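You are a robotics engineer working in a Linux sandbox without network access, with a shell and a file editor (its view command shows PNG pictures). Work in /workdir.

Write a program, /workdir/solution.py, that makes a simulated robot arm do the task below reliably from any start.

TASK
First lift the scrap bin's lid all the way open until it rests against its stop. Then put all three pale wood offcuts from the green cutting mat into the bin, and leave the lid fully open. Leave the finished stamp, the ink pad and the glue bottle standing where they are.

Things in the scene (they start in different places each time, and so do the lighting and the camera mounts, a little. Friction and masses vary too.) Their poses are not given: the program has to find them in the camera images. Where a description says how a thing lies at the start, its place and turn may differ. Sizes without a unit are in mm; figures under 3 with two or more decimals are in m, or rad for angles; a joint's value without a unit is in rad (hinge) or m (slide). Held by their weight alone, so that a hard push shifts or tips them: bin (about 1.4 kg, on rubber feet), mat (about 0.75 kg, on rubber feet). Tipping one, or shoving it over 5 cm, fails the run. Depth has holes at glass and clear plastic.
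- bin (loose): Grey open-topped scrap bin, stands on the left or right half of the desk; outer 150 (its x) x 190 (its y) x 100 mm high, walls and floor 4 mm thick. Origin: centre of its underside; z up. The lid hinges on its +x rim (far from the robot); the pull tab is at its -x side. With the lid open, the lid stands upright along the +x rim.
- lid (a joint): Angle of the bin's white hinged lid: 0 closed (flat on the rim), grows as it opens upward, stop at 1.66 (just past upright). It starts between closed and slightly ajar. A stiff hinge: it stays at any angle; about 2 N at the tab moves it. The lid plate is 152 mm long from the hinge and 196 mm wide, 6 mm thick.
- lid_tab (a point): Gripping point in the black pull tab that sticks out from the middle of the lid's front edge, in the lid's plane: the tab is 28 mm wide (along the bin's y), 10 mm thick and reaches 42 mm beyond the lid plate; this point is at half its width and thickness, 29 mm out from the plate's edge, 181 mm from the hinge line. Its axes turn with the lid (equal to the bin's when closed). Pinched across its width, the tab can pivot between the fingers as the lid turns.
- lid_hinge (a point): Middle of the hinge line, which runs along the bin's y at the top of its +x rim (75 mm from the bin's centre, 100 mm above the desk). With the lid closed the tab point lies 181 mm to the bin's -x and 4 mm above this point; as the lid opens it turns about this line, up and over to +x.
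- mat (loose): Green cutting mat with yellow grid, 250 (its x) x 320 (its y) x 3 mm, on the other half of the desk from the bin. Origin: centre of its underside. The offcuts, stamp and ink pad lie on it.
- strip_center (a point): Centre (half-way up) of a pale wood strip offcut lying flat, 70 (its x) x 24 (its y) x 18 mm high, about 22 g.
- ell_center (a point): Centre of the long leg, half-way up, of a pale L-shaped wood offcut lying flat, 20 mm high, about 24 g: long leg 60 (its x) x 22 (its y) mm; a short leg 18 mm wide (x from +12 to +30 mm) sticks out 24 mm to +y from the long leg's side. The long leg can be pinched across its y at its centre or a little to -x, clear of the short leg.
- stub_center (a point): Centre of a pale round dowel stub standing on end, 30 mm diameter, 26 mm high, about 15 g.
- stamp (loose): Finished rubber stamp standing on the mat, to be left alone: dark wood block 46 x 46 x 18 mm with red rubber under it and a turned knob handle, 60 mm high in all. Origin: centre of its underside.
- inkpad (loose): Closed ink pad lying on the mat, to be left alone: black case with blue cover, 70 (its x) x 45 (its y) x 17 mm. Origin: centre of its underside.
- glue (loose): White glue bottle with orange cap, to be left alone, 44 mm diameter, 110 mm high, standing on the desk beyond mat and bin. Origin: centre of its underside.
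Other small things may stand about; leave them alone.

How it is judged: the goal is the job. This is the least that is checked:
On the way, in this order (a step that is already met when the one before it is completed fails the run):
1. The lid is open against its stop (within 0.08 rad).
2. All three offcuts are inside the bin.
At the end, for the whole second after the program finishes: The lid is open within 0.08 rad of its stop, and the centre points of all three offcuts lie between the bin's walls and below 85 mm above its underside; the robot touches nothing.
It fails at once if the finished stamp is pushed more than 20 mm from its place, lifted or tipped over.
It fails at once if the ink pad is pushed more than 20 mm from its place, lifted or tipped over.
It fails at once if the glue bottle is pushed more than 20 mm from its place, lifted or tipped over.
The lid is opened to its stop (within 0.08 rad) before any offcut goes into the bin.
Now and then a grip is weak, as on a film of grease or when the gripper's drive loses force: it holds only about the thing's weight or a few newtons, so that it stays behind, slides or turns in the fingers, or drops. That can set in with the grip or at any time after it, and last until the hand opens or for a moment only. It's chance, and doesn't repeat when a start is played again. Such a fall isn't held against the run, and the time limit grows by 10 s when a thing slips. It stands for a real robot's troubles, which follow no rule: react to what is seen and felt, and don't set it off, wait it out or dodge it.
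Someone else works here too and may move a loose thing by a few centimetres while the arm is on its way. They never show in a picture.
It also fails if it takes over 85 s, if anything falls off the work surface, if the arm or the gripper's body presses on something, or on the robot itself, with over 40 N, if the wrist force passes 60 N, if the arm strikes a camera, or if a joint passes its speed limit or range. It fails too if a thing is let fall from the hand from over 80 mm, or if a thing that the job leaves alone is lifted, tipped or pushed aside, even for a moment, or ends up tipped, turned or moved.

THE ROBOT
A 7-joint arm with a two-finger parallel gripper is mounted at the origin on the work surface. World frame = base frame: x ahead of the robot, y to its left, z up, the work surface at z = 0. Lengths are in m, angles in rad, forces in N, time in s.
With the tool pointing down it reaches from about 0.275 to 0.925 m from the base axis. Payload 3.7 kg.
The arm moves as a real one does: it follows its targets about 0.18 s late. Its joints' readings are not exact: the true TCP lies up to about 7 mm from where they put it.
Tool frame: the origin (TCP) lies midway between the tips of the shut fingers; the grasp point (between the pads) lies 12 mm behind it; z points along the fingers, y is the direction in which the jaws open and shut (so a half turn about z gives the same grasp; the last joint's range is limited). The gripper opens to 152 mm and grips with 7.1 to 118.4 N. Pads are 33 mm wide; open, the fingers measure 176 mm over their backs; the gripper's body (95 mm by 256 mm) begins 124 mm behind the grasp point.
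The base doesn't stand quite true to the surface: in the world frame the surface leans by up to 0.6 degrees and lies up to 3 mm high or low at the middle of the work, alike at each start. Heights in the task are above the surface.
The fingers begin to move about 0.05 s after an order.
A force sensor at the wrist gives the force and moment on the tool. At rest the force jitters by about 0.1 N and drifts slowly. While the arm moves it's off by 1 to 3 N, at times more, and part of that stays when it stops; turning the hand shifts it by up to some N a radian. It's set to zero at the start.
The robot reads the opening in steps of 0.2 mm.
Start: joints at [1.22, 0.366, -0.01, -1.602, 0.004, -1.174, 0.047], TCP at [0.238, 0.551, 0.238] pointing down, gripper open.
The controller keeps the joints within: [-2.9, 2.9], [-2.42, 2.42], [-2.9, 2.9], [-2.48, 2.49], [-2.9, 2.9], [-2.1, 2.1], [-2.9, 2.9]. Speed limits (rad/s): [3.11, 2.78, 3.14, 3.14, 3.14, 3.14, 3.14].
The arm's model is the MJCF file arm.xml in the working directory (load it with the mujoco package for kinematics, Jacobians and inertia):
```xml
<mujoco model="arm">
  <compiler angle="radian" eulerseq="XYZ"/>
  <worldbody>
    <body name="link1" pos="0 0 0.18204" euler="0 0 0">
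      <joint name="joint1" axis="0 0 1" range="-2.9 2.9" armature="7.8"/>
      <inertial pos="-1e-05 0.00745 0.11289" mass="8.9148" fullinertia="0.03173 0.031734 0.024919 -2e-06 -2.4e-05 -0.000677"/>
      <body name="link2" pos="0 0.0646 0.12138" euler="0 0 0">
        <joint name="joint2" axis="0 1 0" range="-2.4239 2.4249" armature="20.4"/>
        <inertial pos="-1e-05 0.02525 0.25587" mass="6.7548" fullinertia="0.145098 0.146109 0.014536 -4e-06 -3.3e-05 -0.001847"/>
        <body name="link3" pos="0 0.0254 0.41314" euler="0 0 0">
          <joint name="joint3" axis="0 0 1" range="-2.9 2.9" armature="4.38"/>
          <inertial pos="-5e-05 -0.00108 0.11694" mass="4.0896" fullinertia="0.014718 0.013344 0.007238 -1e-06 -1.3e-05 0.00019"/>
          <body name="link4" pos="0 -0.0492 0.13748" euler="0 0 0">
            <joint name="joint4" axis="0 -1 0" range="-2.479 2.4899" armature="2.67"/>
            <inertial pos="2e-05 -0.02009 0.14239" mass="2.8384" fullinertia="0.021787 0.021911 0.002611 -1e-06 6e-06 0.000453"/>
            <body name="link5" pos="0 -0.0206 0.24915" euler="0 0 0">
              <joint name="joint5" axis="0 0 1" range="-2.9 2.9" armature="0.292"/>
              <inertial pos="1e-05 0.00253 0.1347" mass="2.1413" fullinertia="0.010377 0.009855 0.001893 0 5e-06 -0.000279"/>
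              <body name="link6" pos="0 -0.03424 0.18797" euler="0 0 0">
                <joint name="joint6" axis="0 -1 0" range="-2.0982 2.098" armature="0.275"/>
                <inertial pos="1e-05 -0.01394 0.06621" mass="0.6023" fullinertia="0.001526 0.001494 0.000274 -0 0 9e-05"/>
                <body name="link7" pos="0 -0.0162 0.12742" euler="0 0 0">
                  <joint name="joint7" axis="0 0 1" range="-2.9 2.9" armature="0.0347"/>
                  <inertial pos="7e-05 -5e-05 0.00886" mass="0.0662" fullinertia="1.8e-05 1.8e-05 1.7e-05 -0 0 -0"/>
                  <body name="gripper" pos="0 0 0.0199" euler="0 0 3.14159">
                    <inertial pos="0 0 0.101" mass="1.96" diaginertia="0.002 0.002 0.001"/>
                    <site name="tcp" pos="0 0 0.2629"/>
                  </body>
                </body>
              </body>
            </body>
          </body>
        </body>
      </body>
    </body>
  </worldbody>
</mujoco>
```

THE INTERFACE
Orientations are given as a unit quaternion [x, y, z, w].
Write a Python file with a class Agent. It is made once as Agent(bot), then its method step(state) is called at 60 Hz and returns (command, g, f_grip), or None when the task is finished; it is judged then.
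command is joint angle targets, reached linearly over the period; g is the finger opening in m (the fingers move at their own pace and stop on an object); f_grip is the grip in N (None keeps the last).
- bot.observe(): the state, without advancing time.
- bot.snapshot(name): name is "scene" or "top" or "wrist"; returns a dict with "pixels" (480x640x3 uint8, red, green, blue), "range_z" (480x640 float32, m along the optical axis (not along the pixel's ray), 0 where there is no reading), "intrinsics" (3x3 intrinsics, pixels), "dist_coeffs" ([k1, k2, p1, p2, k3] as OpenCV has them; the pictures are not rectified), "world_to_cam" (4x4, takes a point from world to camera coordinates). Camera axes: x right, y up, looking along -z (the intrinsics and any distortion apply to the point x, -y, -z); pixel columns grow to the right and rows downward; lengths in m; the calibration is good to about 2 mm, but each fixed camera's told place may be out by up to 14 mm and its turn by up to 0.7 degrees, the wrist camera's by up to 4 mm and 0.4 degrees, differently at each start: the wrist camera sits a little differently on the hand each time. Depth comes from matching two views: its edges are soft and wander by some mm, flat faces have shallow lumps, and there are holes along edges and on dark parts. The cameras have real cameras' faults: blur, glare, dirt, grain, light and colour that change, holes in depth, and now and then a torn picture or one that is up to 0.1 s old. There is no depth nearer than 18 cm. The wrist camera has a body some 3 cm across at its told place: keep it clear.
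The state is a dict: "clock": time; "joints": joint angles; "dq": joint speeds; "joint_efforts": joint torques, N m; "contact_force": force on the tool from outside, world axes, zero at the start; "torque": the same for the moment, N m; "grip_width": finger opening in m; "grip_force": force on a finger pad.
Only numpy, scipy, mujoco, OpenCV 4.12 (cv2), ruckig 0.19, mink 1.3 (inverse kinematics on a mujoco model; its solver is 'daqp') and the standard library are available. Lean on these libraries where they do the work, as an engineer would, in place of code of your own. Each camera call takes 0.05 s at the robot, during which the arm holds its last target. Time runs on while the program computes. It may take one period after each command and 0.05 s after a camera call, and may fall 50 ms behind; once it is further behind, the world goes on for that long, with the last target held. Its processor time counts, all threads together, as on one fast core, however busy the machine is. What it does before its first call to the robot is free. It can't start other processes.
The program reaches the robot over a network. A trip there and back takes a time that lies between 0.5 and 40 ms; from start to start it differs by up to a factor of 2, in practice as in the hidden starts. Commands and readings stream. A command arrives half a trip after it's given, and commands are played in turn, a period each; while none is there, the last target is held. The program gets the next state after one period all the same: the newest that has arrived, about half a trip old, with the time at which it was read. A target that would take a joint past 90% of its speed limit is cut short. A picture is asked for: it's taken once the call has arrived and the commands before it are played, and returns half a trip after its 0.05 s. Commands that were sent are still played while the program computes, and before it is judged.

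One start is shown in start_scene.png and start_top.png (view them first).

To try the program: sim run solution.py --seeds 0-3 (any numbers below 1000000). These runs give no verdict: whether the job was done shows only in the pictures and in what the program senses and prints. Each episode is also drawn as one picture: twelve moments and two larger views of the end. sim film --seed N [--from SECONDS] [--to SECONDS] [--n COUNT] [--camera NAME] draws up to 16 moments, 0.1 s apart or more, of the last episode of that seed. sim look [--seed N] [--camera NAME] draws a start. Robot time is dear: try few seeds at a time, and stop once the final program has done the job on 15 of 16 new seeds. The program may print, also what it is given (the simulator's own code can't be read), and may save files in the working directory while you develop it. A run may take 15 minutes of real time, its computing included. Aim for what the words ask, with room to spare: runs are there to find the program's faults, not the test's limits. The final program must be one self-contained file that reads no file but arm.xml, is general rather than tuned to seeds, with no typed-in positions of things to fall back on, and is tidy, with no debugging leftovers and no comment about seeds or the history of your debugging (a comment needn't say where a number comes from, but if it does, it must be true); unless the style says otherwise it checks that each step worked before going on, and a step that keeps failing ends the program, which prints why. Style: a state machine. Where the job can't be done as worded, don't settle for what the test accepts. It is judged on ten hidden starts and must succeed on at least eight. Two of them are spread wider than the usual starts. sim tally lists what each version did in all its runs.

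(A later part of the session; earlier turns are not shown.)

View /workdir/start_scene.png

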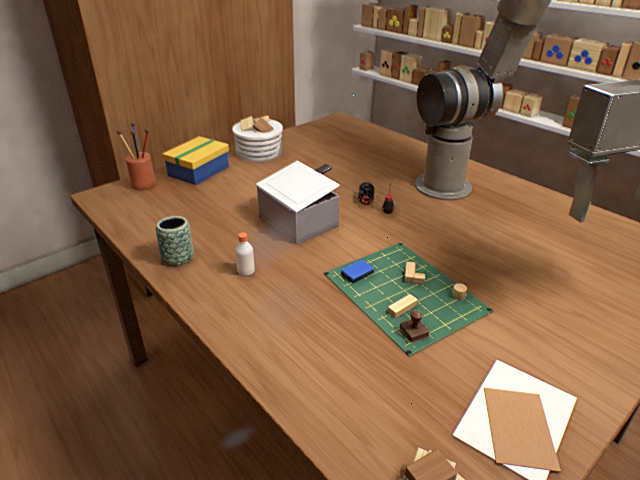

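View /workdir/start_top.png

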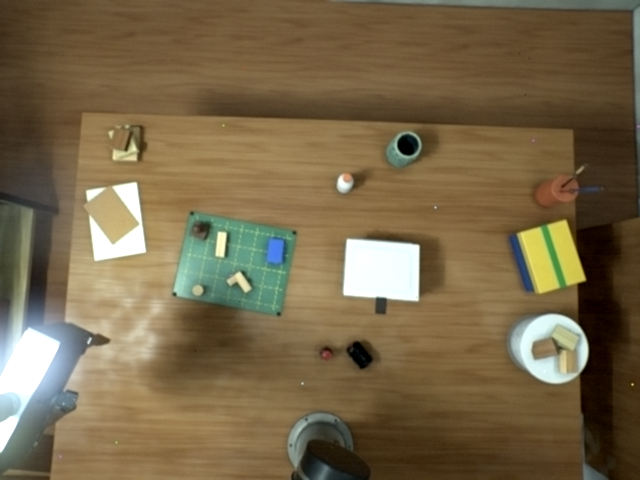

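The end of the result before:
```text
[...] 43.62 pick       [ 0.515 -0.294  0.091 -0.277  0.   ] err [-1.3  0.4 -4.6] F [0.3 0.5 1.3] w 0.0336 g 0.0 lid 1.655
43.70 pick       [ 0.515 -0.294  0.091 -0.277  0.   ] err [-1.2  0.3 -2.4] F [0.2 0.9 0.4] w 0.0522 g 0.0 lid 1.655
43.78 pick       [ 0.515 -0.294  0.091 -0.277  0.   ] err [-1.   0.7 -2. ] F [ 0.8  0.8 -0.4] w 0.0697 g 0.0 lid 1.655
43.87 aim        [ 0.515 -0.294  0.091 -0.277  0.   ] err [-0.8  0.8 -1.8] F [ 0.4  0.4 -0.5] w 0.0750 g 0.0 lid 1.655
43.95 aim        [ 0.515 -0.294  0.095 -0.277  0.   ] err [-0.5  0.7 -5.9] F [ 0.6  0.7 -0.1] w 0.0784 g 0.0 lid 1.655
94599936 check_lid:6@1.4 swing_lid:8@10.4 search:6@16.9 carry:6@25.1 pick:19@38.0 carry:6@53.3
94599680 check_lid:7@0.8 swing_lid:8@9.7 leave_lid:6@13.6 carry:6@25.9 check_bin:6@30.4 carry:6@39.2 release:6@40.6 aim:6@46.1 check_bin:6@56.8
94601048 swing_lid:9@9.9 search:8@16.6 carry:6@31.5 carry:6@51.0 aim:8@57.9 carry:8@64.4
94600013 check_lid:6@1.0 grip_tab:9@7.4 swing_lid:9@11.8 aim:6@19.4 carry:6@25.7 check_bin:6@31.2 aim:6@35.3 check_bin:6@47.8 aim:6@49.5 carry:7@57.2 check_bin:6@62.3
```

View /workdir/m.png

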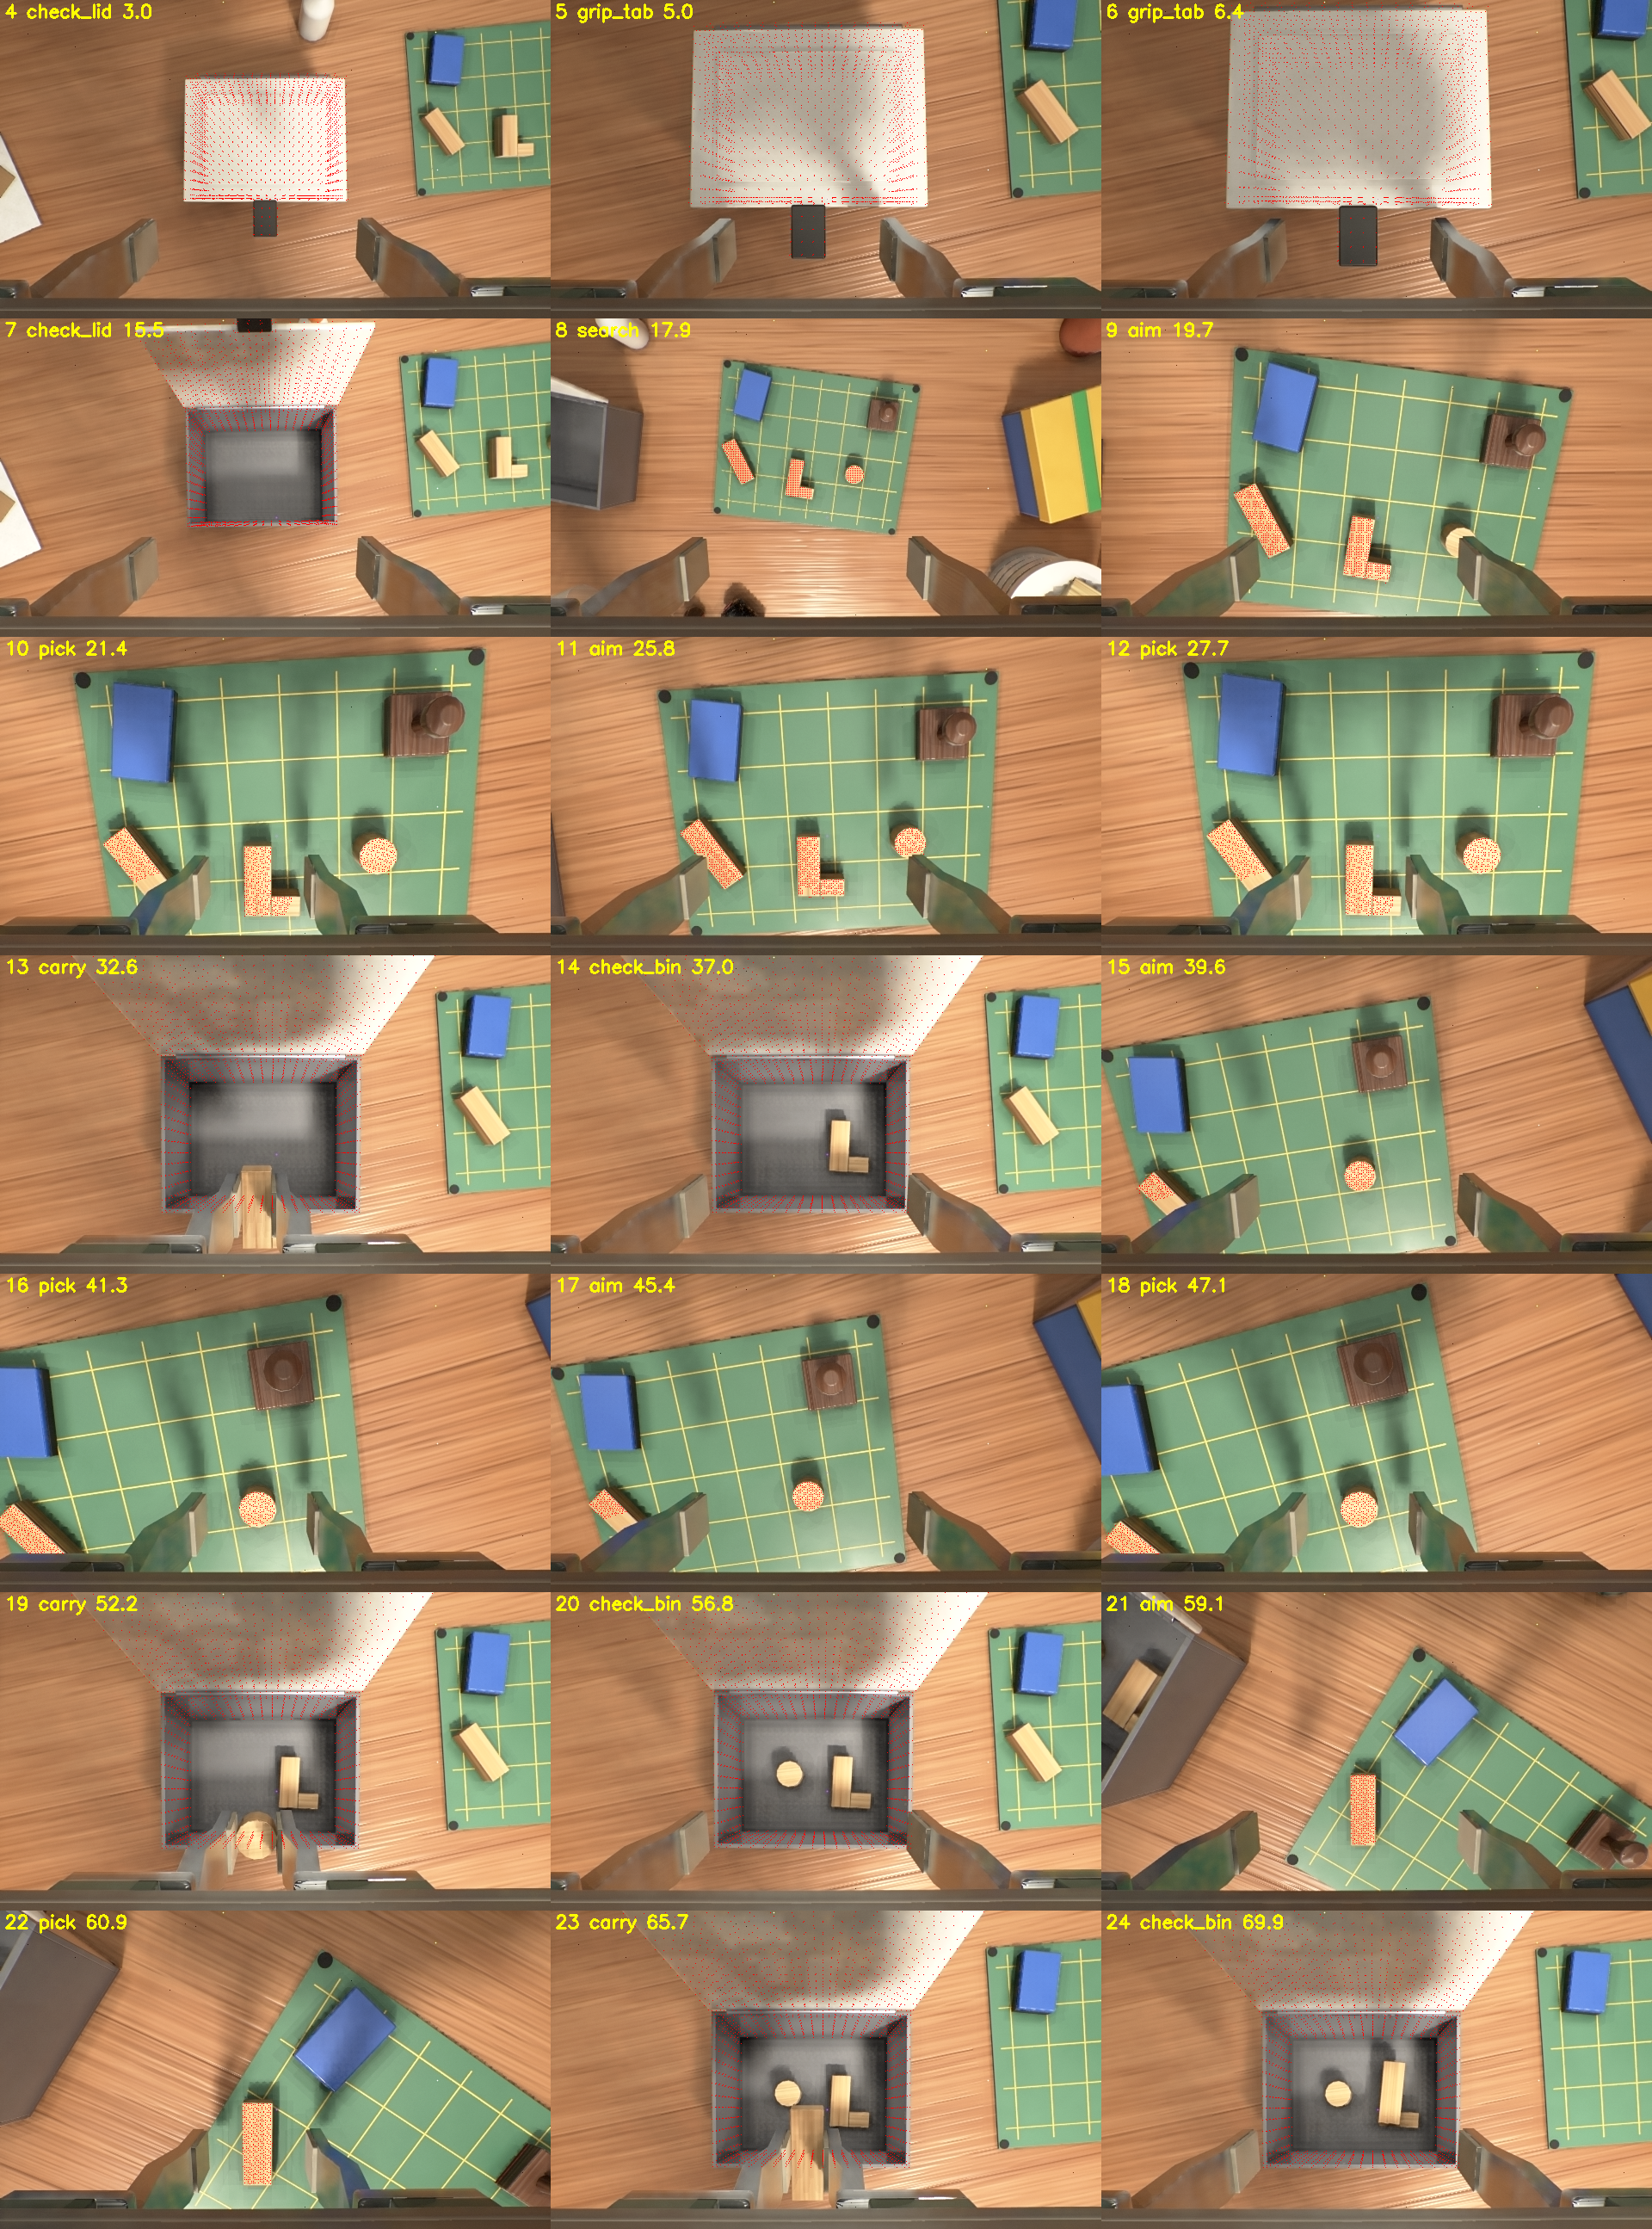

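```bash
cd /workdir; export OPENBLAS_NUM_THREADS=1; python ana.py 94599936 log 36.3 38.8 4; python ana.py 94599936 13 14 15 16 17 18 19 20 21;  python ana.py 94600013 log 7 13.8 8
```

View /workdir/m.png

```text
36.38 pick       [ 0.528 -0.01   0.036 -0.296  0.25 ] err [-2.6 -0.3 -0.7] F [-0.2  0.  -0.2] w 0.0720 g 0.0 lid 1.661
36.45 pick       [ 0.528 -0.01   0.034 -0.296  0.25 ] err [-2.  -0.3  1.5] F [-0.4 -0.5 -0.2] w 0.0720 g 0.0 lid 1.661
36.52 pick       [ 0.528 -0.01   0.03  -0.296  0.25 ] err [-1.1 -0.1  5.9] F [-0.1 -0.2  0.2] w 0.0720 g 0.0 lid 1.661
36.58 pick       [ 0.528 -0.01   0.025 -0.296  0.25 ] err [-0.7 -0.1 10.1] F [-0.4 -0.   0.5] w 0.0720 g 0.0 lid 1.661
36.65 pick       [ 0.528 -0.01   0.02  -0.296  0.25 ] err [ 0.7  0.1 13.3] F [-0.6 -0.5  1. ] w 0.0720 g 0.0 lid 1.661
36.72 pick       [ 0.528 -0.01   0.016 -0.296  0.25 ] err [ 2.3  0.3 15. ] F [-0.1 -0.2  0.3] w 0.0720 g 0.0 lid 1.661
36.78 pick       [ 0.528 -0.01   0.013 -0.296  0.25 ] err [ 3.9  0.6 14. ] F [-0.1  0.4  0.4] w 0.0720 g 0.0 lid 1.661
36.85 pick       [ 0.528 -0.01   0.013 -0.296  0.25 ] err [ 5.4  0.7 10.5] F [ 0.6  0.2 -0.4] w 0.0720 g 0.0 lid 1.661
36.92 pick       [ 0.528 -0.01   0.013 -0.296  0.25 ] err [5.1 0.7 6.3] F [ 0.1 -0.5 -0.3] w 0.0720 g 0.0 lid 1.661
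36.98 pick       [ 0.528 -0.01   0.013 -0.296  0.25 ] err [3.1 0.4 2.8] F [-0.4  0.3 -0.9] w 0.0720 g 0.0 lid 1.661
37.05 pick       [ 0.528 -0.01   0.013 -0.296  0.25 ] err [1.7 0.2 1. ] F [ 0.   0.4 -0.5] w 0.0720 g 0.0 lid 1.661
37.12 pick       [ 0.528 -0.01   0.013 -0.296  0.25 ] err [1.2 0.1 0.5] F [ 0.   0.1 -0.2] w 0.0720 g 0.0 lid 1.661
37.18 pick       [ 0.528 -0.01   0.013 -0.296  0.25 ] err [1.  0.1 0.5] F [ 0.1 -0.2 -0.2] w 0.0720 g 0.0 lid 1.661
37.25 pick       [ 0.528 -0.01   0.013 -0.296  0.25 ] err [0.9 0.1 0.4] F [-0.1 -0.1 -0.1] w 0.0720 g 0.0 lid 1.661
37.32 pick       [ 0.528 -0.01   0.013 -0.296  0.25 ] err [0.7 0.1 0.4] F [-0.   0.1  0. ] w 0.0720 g 0.0 lid 1.661
37.38 pick       [ 0.528 -0.01   0.013 -0.296  0.25 ] err [0.5 0.1 0.4] F [-0.1  0.4  0. ] w 0.0720 g 0.0 lid 1.661
37.45 pick       [ 0.528 -0.01   0.013 -0.296  0.25 ] err [0.4 0.1 0.4] F [-0.2  0.1  0.1] w 0.0720 g 0.0 lid 1.661
37.52 pick       [ 0.528 -0.01   0.013 -0.296  0.25 ] err [0.4 0.1 0.4] F [ 0.   0.1 -0.1] w 0.0704 g 0.0 lid 1.661
37.58 pick       [ 0.528 -0.01   0.013 -0.296  0.25 ] err [0.4 0.1 0.4] F [ 0.  -0.  -0.1] w 0.0596 g 0.0 lid 1.661
37.65 pick       [ 0.528 -0.01   0.013 -0.296  0.25 ] err [0.3 0.1 0.4] F [ 0.  -0.1 -0.1] w 0.0455 g 0.0 lid 1.661
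37.72 pick       [ 0.528 -0.01   0.013 -0.296  0.25 ] err [0.3 0.1 0.4] F [-0.1 -0.   0. ] w 0.0308 g 0.0 lid 1.661
37.78 pick       [ 0.528 -0.01   0.013 -0.296  0.25 ] err [0.3 0.1 0.4] F [0.1 0.1 0.1] w 0.0239 g 14.0 lid 1.661
37.85 pick       [ 0.528 -0.01   0.013 -0.296  0.25 ] err [0.2 0.1 0.4] F [-0.   0.1  0.1] w 0.0239 g 14.0 lid 1.661
37.92 pick       [ 0.528 -0.01   0.013 -0.296  0.25 ] err [0.2 0.1 0. ] F [-2.   1.6 11.4] w 0.0239 g 14.0 lid 1.661
37.98 pick       [ 0.528 -0.01   0.015 -0.296  0.25 ] err [ 0.2  0.  -2.1] F [-2.7  2.6 18.2] w 0.0239 g 14.1 lid 1.661
38.05 pick       [ 0.528 -0.01   0.02  -0.296  0.25 ] err [ 0.2  0.1 -6.7] F [-2.1  2.3 16.6] w 0.0239 g 14.0 lid 1.661
38.12 pick       [ 0.528 -0.01   0.027 -0.296  0.25 ] err [  0.2   0.1 -14.1] F [-1.5  2.1 14.8] w 0.0239 g 14.0 lid 1.661
38.18 pick       [ 0.528 -0.01   0.037 -0.296  0.25 ] err [  0.1   0.1 -24. ] F [4.5 0.5 6.4] w 0.0239 g 14.0 lid 1.661
38.25 pick       [ 0.528 -0.01   0.049 -0.296  0.25 ] err [ -3.7  -0.5 -35.5] F [-0.9 -0.6 -0.8] w 0.0239 g 14.0 lid 1.661
38.32 pick       [ 0.528 -0.01   0.063 -0.296  0.25 ] err [ -8.3  -1.  -44.3] F [-3.5 -0.5 -2.3] w 0.0239 g 14.0 lid 1.661
38.38 pick       [ 0.528 -0.01   0.076 -0.296  0.25 ] err [ -9.2  -0.9 -48.4] F [-0.4 -0.1 -0.7] w 0.0239 g 14.0 lid 1.661
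38.45 pick       [ 0.528 -0.01   0.089 -0.296  0.25 ] err [ -8.3  -1.1 -49.9] F [ 1.  -0.7 -1.7] w 0.0239 g 14.0 lid 1.661
38.52 pick       [ 0.528 -0.01   0.103 -0.296  0.25 ] err [ -7.6  -1.6 -50.2] F [-0.1  0.3 -2.1] w 0.0239 g 14.0 lid 1.661
38.58 pick       [ 0.528 -0.01   0.116 -0.296  0.25 ] err [ -7.3  -2.  -50.3] F [ 0.1 -0.3  0.1] w 0.0239 g 14.0 lid 1.661
38.65 pick       [ 0.528 -0.01   0.129 -0.296  0.25 ] err [ -7.1  -0.8 -50.4] F [ 0.2  1.  -0.9] w 0.0239 g 14.0 lid 1.661
38.72 pick       [ 0.528 -0.01   0.141 -0.296  0.25 ] err [ -6.9   0.5 -49.4] F [-2.2  0.2 -1.1] w 0.0239 g 14.0 lid 1.661
38.78 pick       [ 0.528 -0.01   0.151 -0.296  0.25 ] err [ -6.7   1.3 -46.1] F [-0.3  0.3 -1.9] w 0.0239 g 14.0 lid 1.661
13 check_bin [ 0.5534  0.2135 -0.2061  1.6614] vol 32.5 t 0.09 0.007741603377223818 [0.0147 0.0087]
14 aim offcut [ 0.528 -0.009] [0.0236 0.0682] h 0.0179 floor 0.0020
14 aim offcut [ 0.5197 -0.2471] [0.0276 0.0304] h 0.0258 floor 0.0033
15 pick offcut [ 0.5284 -0.0091] [0.0224 0.0685] h 0.0179 floor 0.0023
15 pick offcut [ 0.521 -0.242] [0.017  0.0287] h 0.0255 floor 0.0038
16 carry [ 0.5535  0.2136 -0.2065  1.6632] vol 33.1 t 0.09 0.006541577476792421 [0.0131 0.0085]
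17 check_bin [ 0.5535  0.2135 -0.2065  1.6607] vol 62.5 t 0.09 0.007675989769526243 [0.0147 0.0086]
18 aim offcut [ 0.522  -0.2474] [0.0261 0.0283] h 0.0258 floor 0.0023
19 pick offcut [ 0.5223 -0.2467] [0.0268 0.03  ] h 0.0258 floor 0.0023
20 carry [ 0.5535  0.2136 -0.2067  1.6625] vol 64.7 t 0.10 0.006775275494132781 [0.0135 0.0085]
21 check_bin [ 0.5535  0.2135 -0.2068  1.6617] vol 81.5 t 0.10 0.007446329190027139 [0.0143 0.0087]
7.08 grip_tab   [ 0.428 -0.114  0.102 -0.103  0.18 ] err [-0. -0. -0.] F [ 0.4 -0.3 -0.3] w 0.1063 g 0.0 lid 0.063
7.21 grip_tab   [ 0.428 -0.114  0.102 -0.103  0.18 ] err [-0. -0. -0.] F [ 0.3 -0.4 -0.1] w 0.0800 g 0.0 lid 0.063
7.34 grip_tab   [ 0.428 -0.114  0.102 -0.103  0.18 ] err [-0.  0. -0.] F [ 0.3 -0.3 -0.2] w 0.0501 g 0.0 lid 0.063
7.47 grip_tab   [ 0.428 -0.114  0.102 -0.103  0.18 ] err [-0.   0.1 -0.1] F [-0.6 -1.4 -0.4] w 0.0281 g 7.5 lid 0.063
7.61 swing_lid  [ 0.428 -0.114  0.102 -0.103  0.18 ] err [-0.   0.  -0.1] F [-0.5 -1.3 -0.5] w 0.0281 g 7.5 lid 0.063
7.74 swing_lid  [ 0.428 -0.114  0.103 -0.103  0.18 ] err [-0.2  0.1 -1.3] F [-0.6 -1.1 -0.7] w 0.0281 g 7.5 lid 0.070
7.88 swing_lid  [ 0.428 -0.114  0.107 -0.103  0.18 ] err [-0.5  0.1 -4.4] F [-0.5 -1.3 -0.5] w 0.0281 g 7.5 lid 0.087
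8.01 swing_lid  [ 0.429 -0.114  0.112 -0.103  0.18 ] err [-1.4  0.2 -9.5] F [ 5.  -1.9 -1.8] w 0.0281 g 7.5 lid 0.115
8.14 swing_lid  [ 0.43  -0.114  0.118 -0.103  0.18 ] err [ -6.    1.2 -15.2] F [ 3.8 -1.2 -3.7] w 0.0281 g 7.5 lid 0.154
8.28 swing_lid  [ 0.432 -0.115  0.127 -0.103  0.18 ] err [ -7.4   1.5 -16.9] F [-0.9 -1.2 -3.2] w 0.0281 g 7.5 lid 0.203
8.41 swing_lid  [ 0.435 -0.115  0.136 -0.103  0.18 ] err [ -7.5   1.6 -17.1] F [-4.   0.7 -3.1] w 0.0281 g 7.5 lid 0.256
8.54 swing_lid  [ 0.438 -0.115  0.146 -0.103  0.18 ] err [ -6.4   1.4 -16.1] F [-3.4  2.5 -1.5] w 0.0281 g 7.5 lid 0.310
8.68 swing_lid  [ 0.441 -0.116  0.155 -0.103  0.18 ] err [ -5.6   0.3 -15. ] F [-1.7  3.2 -2. ] w 0.0281 g 7.5 lid 0.363
8.81 swing_lid  [ 0.445 -0.116  0.163 -0.103  0.18 ] err [ -5.8   0.1 -14.4] F [-1.9  1.6 -1.7] w 0.0281 g 7.5 lid 0.416
8.94 swing_lid  [ 0.45  -0.116  0.172 -0.103  0.18 ] err [ -6.    0.4 -13.8] F [-1.2 -1.7 -1.2] w 0.0281 g 7.5 lid 0.470
9.07 swing_lid  [ 0.454 -0.117  0.18  -0.103  0.18 ] err [ -6.5   0.6 -13.3] F [ 0.1 -2.6 -2.4] w 0.0281 g 7.5 lid 0.523
9.21 swing_lid  [ 0.46  -0.118  0.188 -0.103  0.18 ] err [ -7.2   0.7 -12.9] F [ 1.  -2.7 -3.8] w 0.0281 g 7.5 lid 0.576
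9.34 swing_lid  [ 0.466 -0.118  0.196 -0.103  0.18 ] err [ -8.2   1.  -12.5] F [ 2.9 -1.5 -3.8] w 0.0281 g 7.5 lid 0.630
9.47 swing_lid  [ 0.472 -0.119  0.203 -0.103  0.18 ] err [ -9.2   1.2 -12.1] F [ 1.6 -2.6 -4.4] w 0.0281 g 7.5 lid 0.683
9.61 swing_lid  [ 0.478 -0.12   0.21  -0.103  0.18 ] err [-10.1   1.3 -11.2] F [ 3.  -1.6 -4. ] w 0.0281 g 7.5 lid 0.736
9.74 swing_lid  [ 0.485 -0.12   0.217 -0.103  0.18 ] err [-10.6   1.4  -9.3] F [ 4.4 -0.5 -5.9] w 0.0281 g 7.5 lid 0.790
9.88 swing_lid  [ 0.493 -0.121  0.223 -0.103  0.18 ] err [-11.2   1.2  -6.9] F [ 2.4  0.5 -5.3] w 0.0281 g 7.5 lid 0.843
10.01 swing_lid  [ 0.5   -0.122  0.229 -0.103  0.18 ] err [-12.7   1.3  -7.2] F [-1.8  2.6 -0.1] w 0.0281 g 7.5 lid 0.896
10.14 swing_lid  [ 0.508 -0.123  0.235 -0.103  0.18 ] err [-14.3   1.3  -8.5] F [-4.5  4.3  3.7] w 0.0278 g 7.5 lid 0.950
10.28 swing_lid  [ 0.516 -0.124  0.24  -0.103  0.18 ] err [-14.6   1.2  -8.2] F [-3.6  3.6  0.9] w 0.0278 g 7.5 lid 1.003
10.41 swing_lid  [ 0.525 -0.124  0.245 -0.103  0.18 ] err [-14.5   1.1  -7.2] F [-1.2  4.7 -0.9] w 0.0278 g 7.5 lid 1.056
10.54 swing_lid  [ 0.533 -0.125  0.249 -0.103  0.18 ] err [-14.8   0.7  -6.5] F [-1.7  4.9  0.7] w 0.0278 g 7.5 lid 1.110
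10.68 swing_lid  [ 0.542 -0.126  0.253 -0.103  0.18 ] err [-15.2   0.5  -5.8] F [-2.   5.1  0.5] w 0.0278 g 7.5 lid 1.163
10.81 swing_lid  [ 0.551 -0.127  0.256 -0.103  0.18 ] err [-15.5   0.3  -5. ] F [-0.7  5.1 -0.5] w 0.0278 g 7.5 lid 1.216
10.94 swing_lid  [ 0.56  -0.127  0.259 -0.103  0.18 ] err [-15.8   0.2  -4.1] F [-1.4  4.5  0.5] w 0.0278 g 7.5 lid 1.270
11.07 swing_lid  [ 0.57  -0.128  0.261 -0.103  0.18 ] err [-16.    0.   -3.3] F [-0.7  5.5  1.1] w 0.0278 g 7.5 lid 1.323
11.21 swing_lid  [ 0.579 -0.129  0.263 -0.103  0.18 ] err [-16.2  -0.1  -2.5] F [-0.9  4.4  0.1] w 0.0278 g 7.5 lid 1.376
11.34 swing_lid  [ 0.588 -0.13   0.264 -0.103  0.18 ] err [-15.4  -0.4  -1.5] F [-0.6  3.6 -1.8] w 0.0278 g 7.5 lid 1.424
11.47 swing_lid  [ 0.594 -0.13   0.265 -0.103  0.18 ] err [-12.9  -1.   -0.8] F [-2.4  3.1  2.6] w 0.0278 g 7.5 lid 1.462
11.61 swing_lid  [ 0.599 -0.131  0.265 -0.103  0.18 ] err [-9.2 -1.1 -0.2] F [-1.   0.2  4.3] w 0.0278 g 7.5 lid 1.488
11.74 swing_lid  [ 0.602 -0.131  0.265 -0.103  0.18 ] err [-6.  -1.3  0. ] F [-2.  -3.8  4.2] w 0.0278 g 7.5 lid 1.504
11.88 swing_lid  [ 0.603 -0.132  0.266 -0.103  0.18 ] err [-2.8 -0.9 -0. ] F [-2.1 -5.8  5. ] w 0.0278 g 7.5 lid 1.510
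12.01 swing_lid  [ 0.603 -0.132  0.266 -0.103  0.18 ] err [-0.5 -0.3 -0.1] F [-1.7 -4.7  3.4] w 0.0278 g 7.5 lid 1.510
12.14 swing_lid  [ 0.604 -0.132  0.266 -0.103  0.18 ] err [-0.8  0.5 -0.1] F [-1.9 -4.5  2.2] w 0.0278 g 7.5 lid 1.517
12.28 swing_lid  [ 0.607 -0.133  0.266 -0.103  0.18 ] err [-3.2  1.4 -0.1] F [-1.7 -4.   0.4] w 0.0278 g 7.5 lid 1.534
12.41 swing_lid  [ 0.611 -0.133  0.266 -0.103  0.18 ] err [-4.9  1.8 -0. ] F [-1.5 -1.5  0.4] w 0.0278 g 7.5 lid 1.554
12.54 swing_lid  [ 0.614 -0.133  0.266 -0.103  0.18 ] err [-5.3  1.6  0.1] F [-1.   2.1  0.6] w 0.0278 g 7.5 lid 1.574
12.68 swing_lid  [ 0.618 -0.134  0.266 -0.103  0.18 ] err [-5.3  1.5  0.3] F [-1.   2.6  2. ] w 0.0278 g 7.5 lid 1.594
12.81 swing_lid  [ 0.622 -0.134  0.265 -0.103  0.18 ] err [-5.4  1.4  0.4] F [-0.9  4.1  2.9] w 0.0278 g 7.5 lid 1.614
12.94 swing_lid  [ 0.625 -0.134  0.265 -0.103  0.18 ] err [-5.4  1.2  0.5] F [-0.7  4.2  2.8] w 0.0278 g 7.5 lid 1.634
13.07 swing_lid  [ 0.629 -0.135  0.265 -0.103  0.18 ] err [-5.5  0.9  0.6] F [-0.7  4.4  3.4] w 0.0278 g 7.5 lid 1.654
13.21 swing_lid  [ 0.632 -0.135  0.264 -0.103  0.18 ] err [-5.4  0.7  0.7] F [-0.7  4.4  2.7] w 0.0278 g 7.5 lid 1.660
13.34 swing_lid  [ 0.634 -0.135  0.264 -0.103  0.18 ] err [-3.8  0.4  0.5] F [-0.2  4.1  3.7] w 0.0278 g 7.5 lid 1.660
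13.47 swing_lid  [ 0.635 -0.135  0.264 -0.103  0.18 ] err [-1.4  0.1  0.1] F [-0.3  3.3  4.7] w 0.0278 g 7.5 lid 1.660
13.61 swing_lid  [ 0.635 -0.135  0.264 -0.103  0.18 ] err [-0.3  0.  -0.1] F [-0.4  3.2  3.8] w 0.0278 g 7.5 lid 1.660
13.74 leave_lid  [ 0.635 -0.135  0.264 -0.103  0.18 ] err [-0.2 -0.  -0.1] F [0.2 1.4 1.2] w 0.0283 g 0.8 lid 1.660
```

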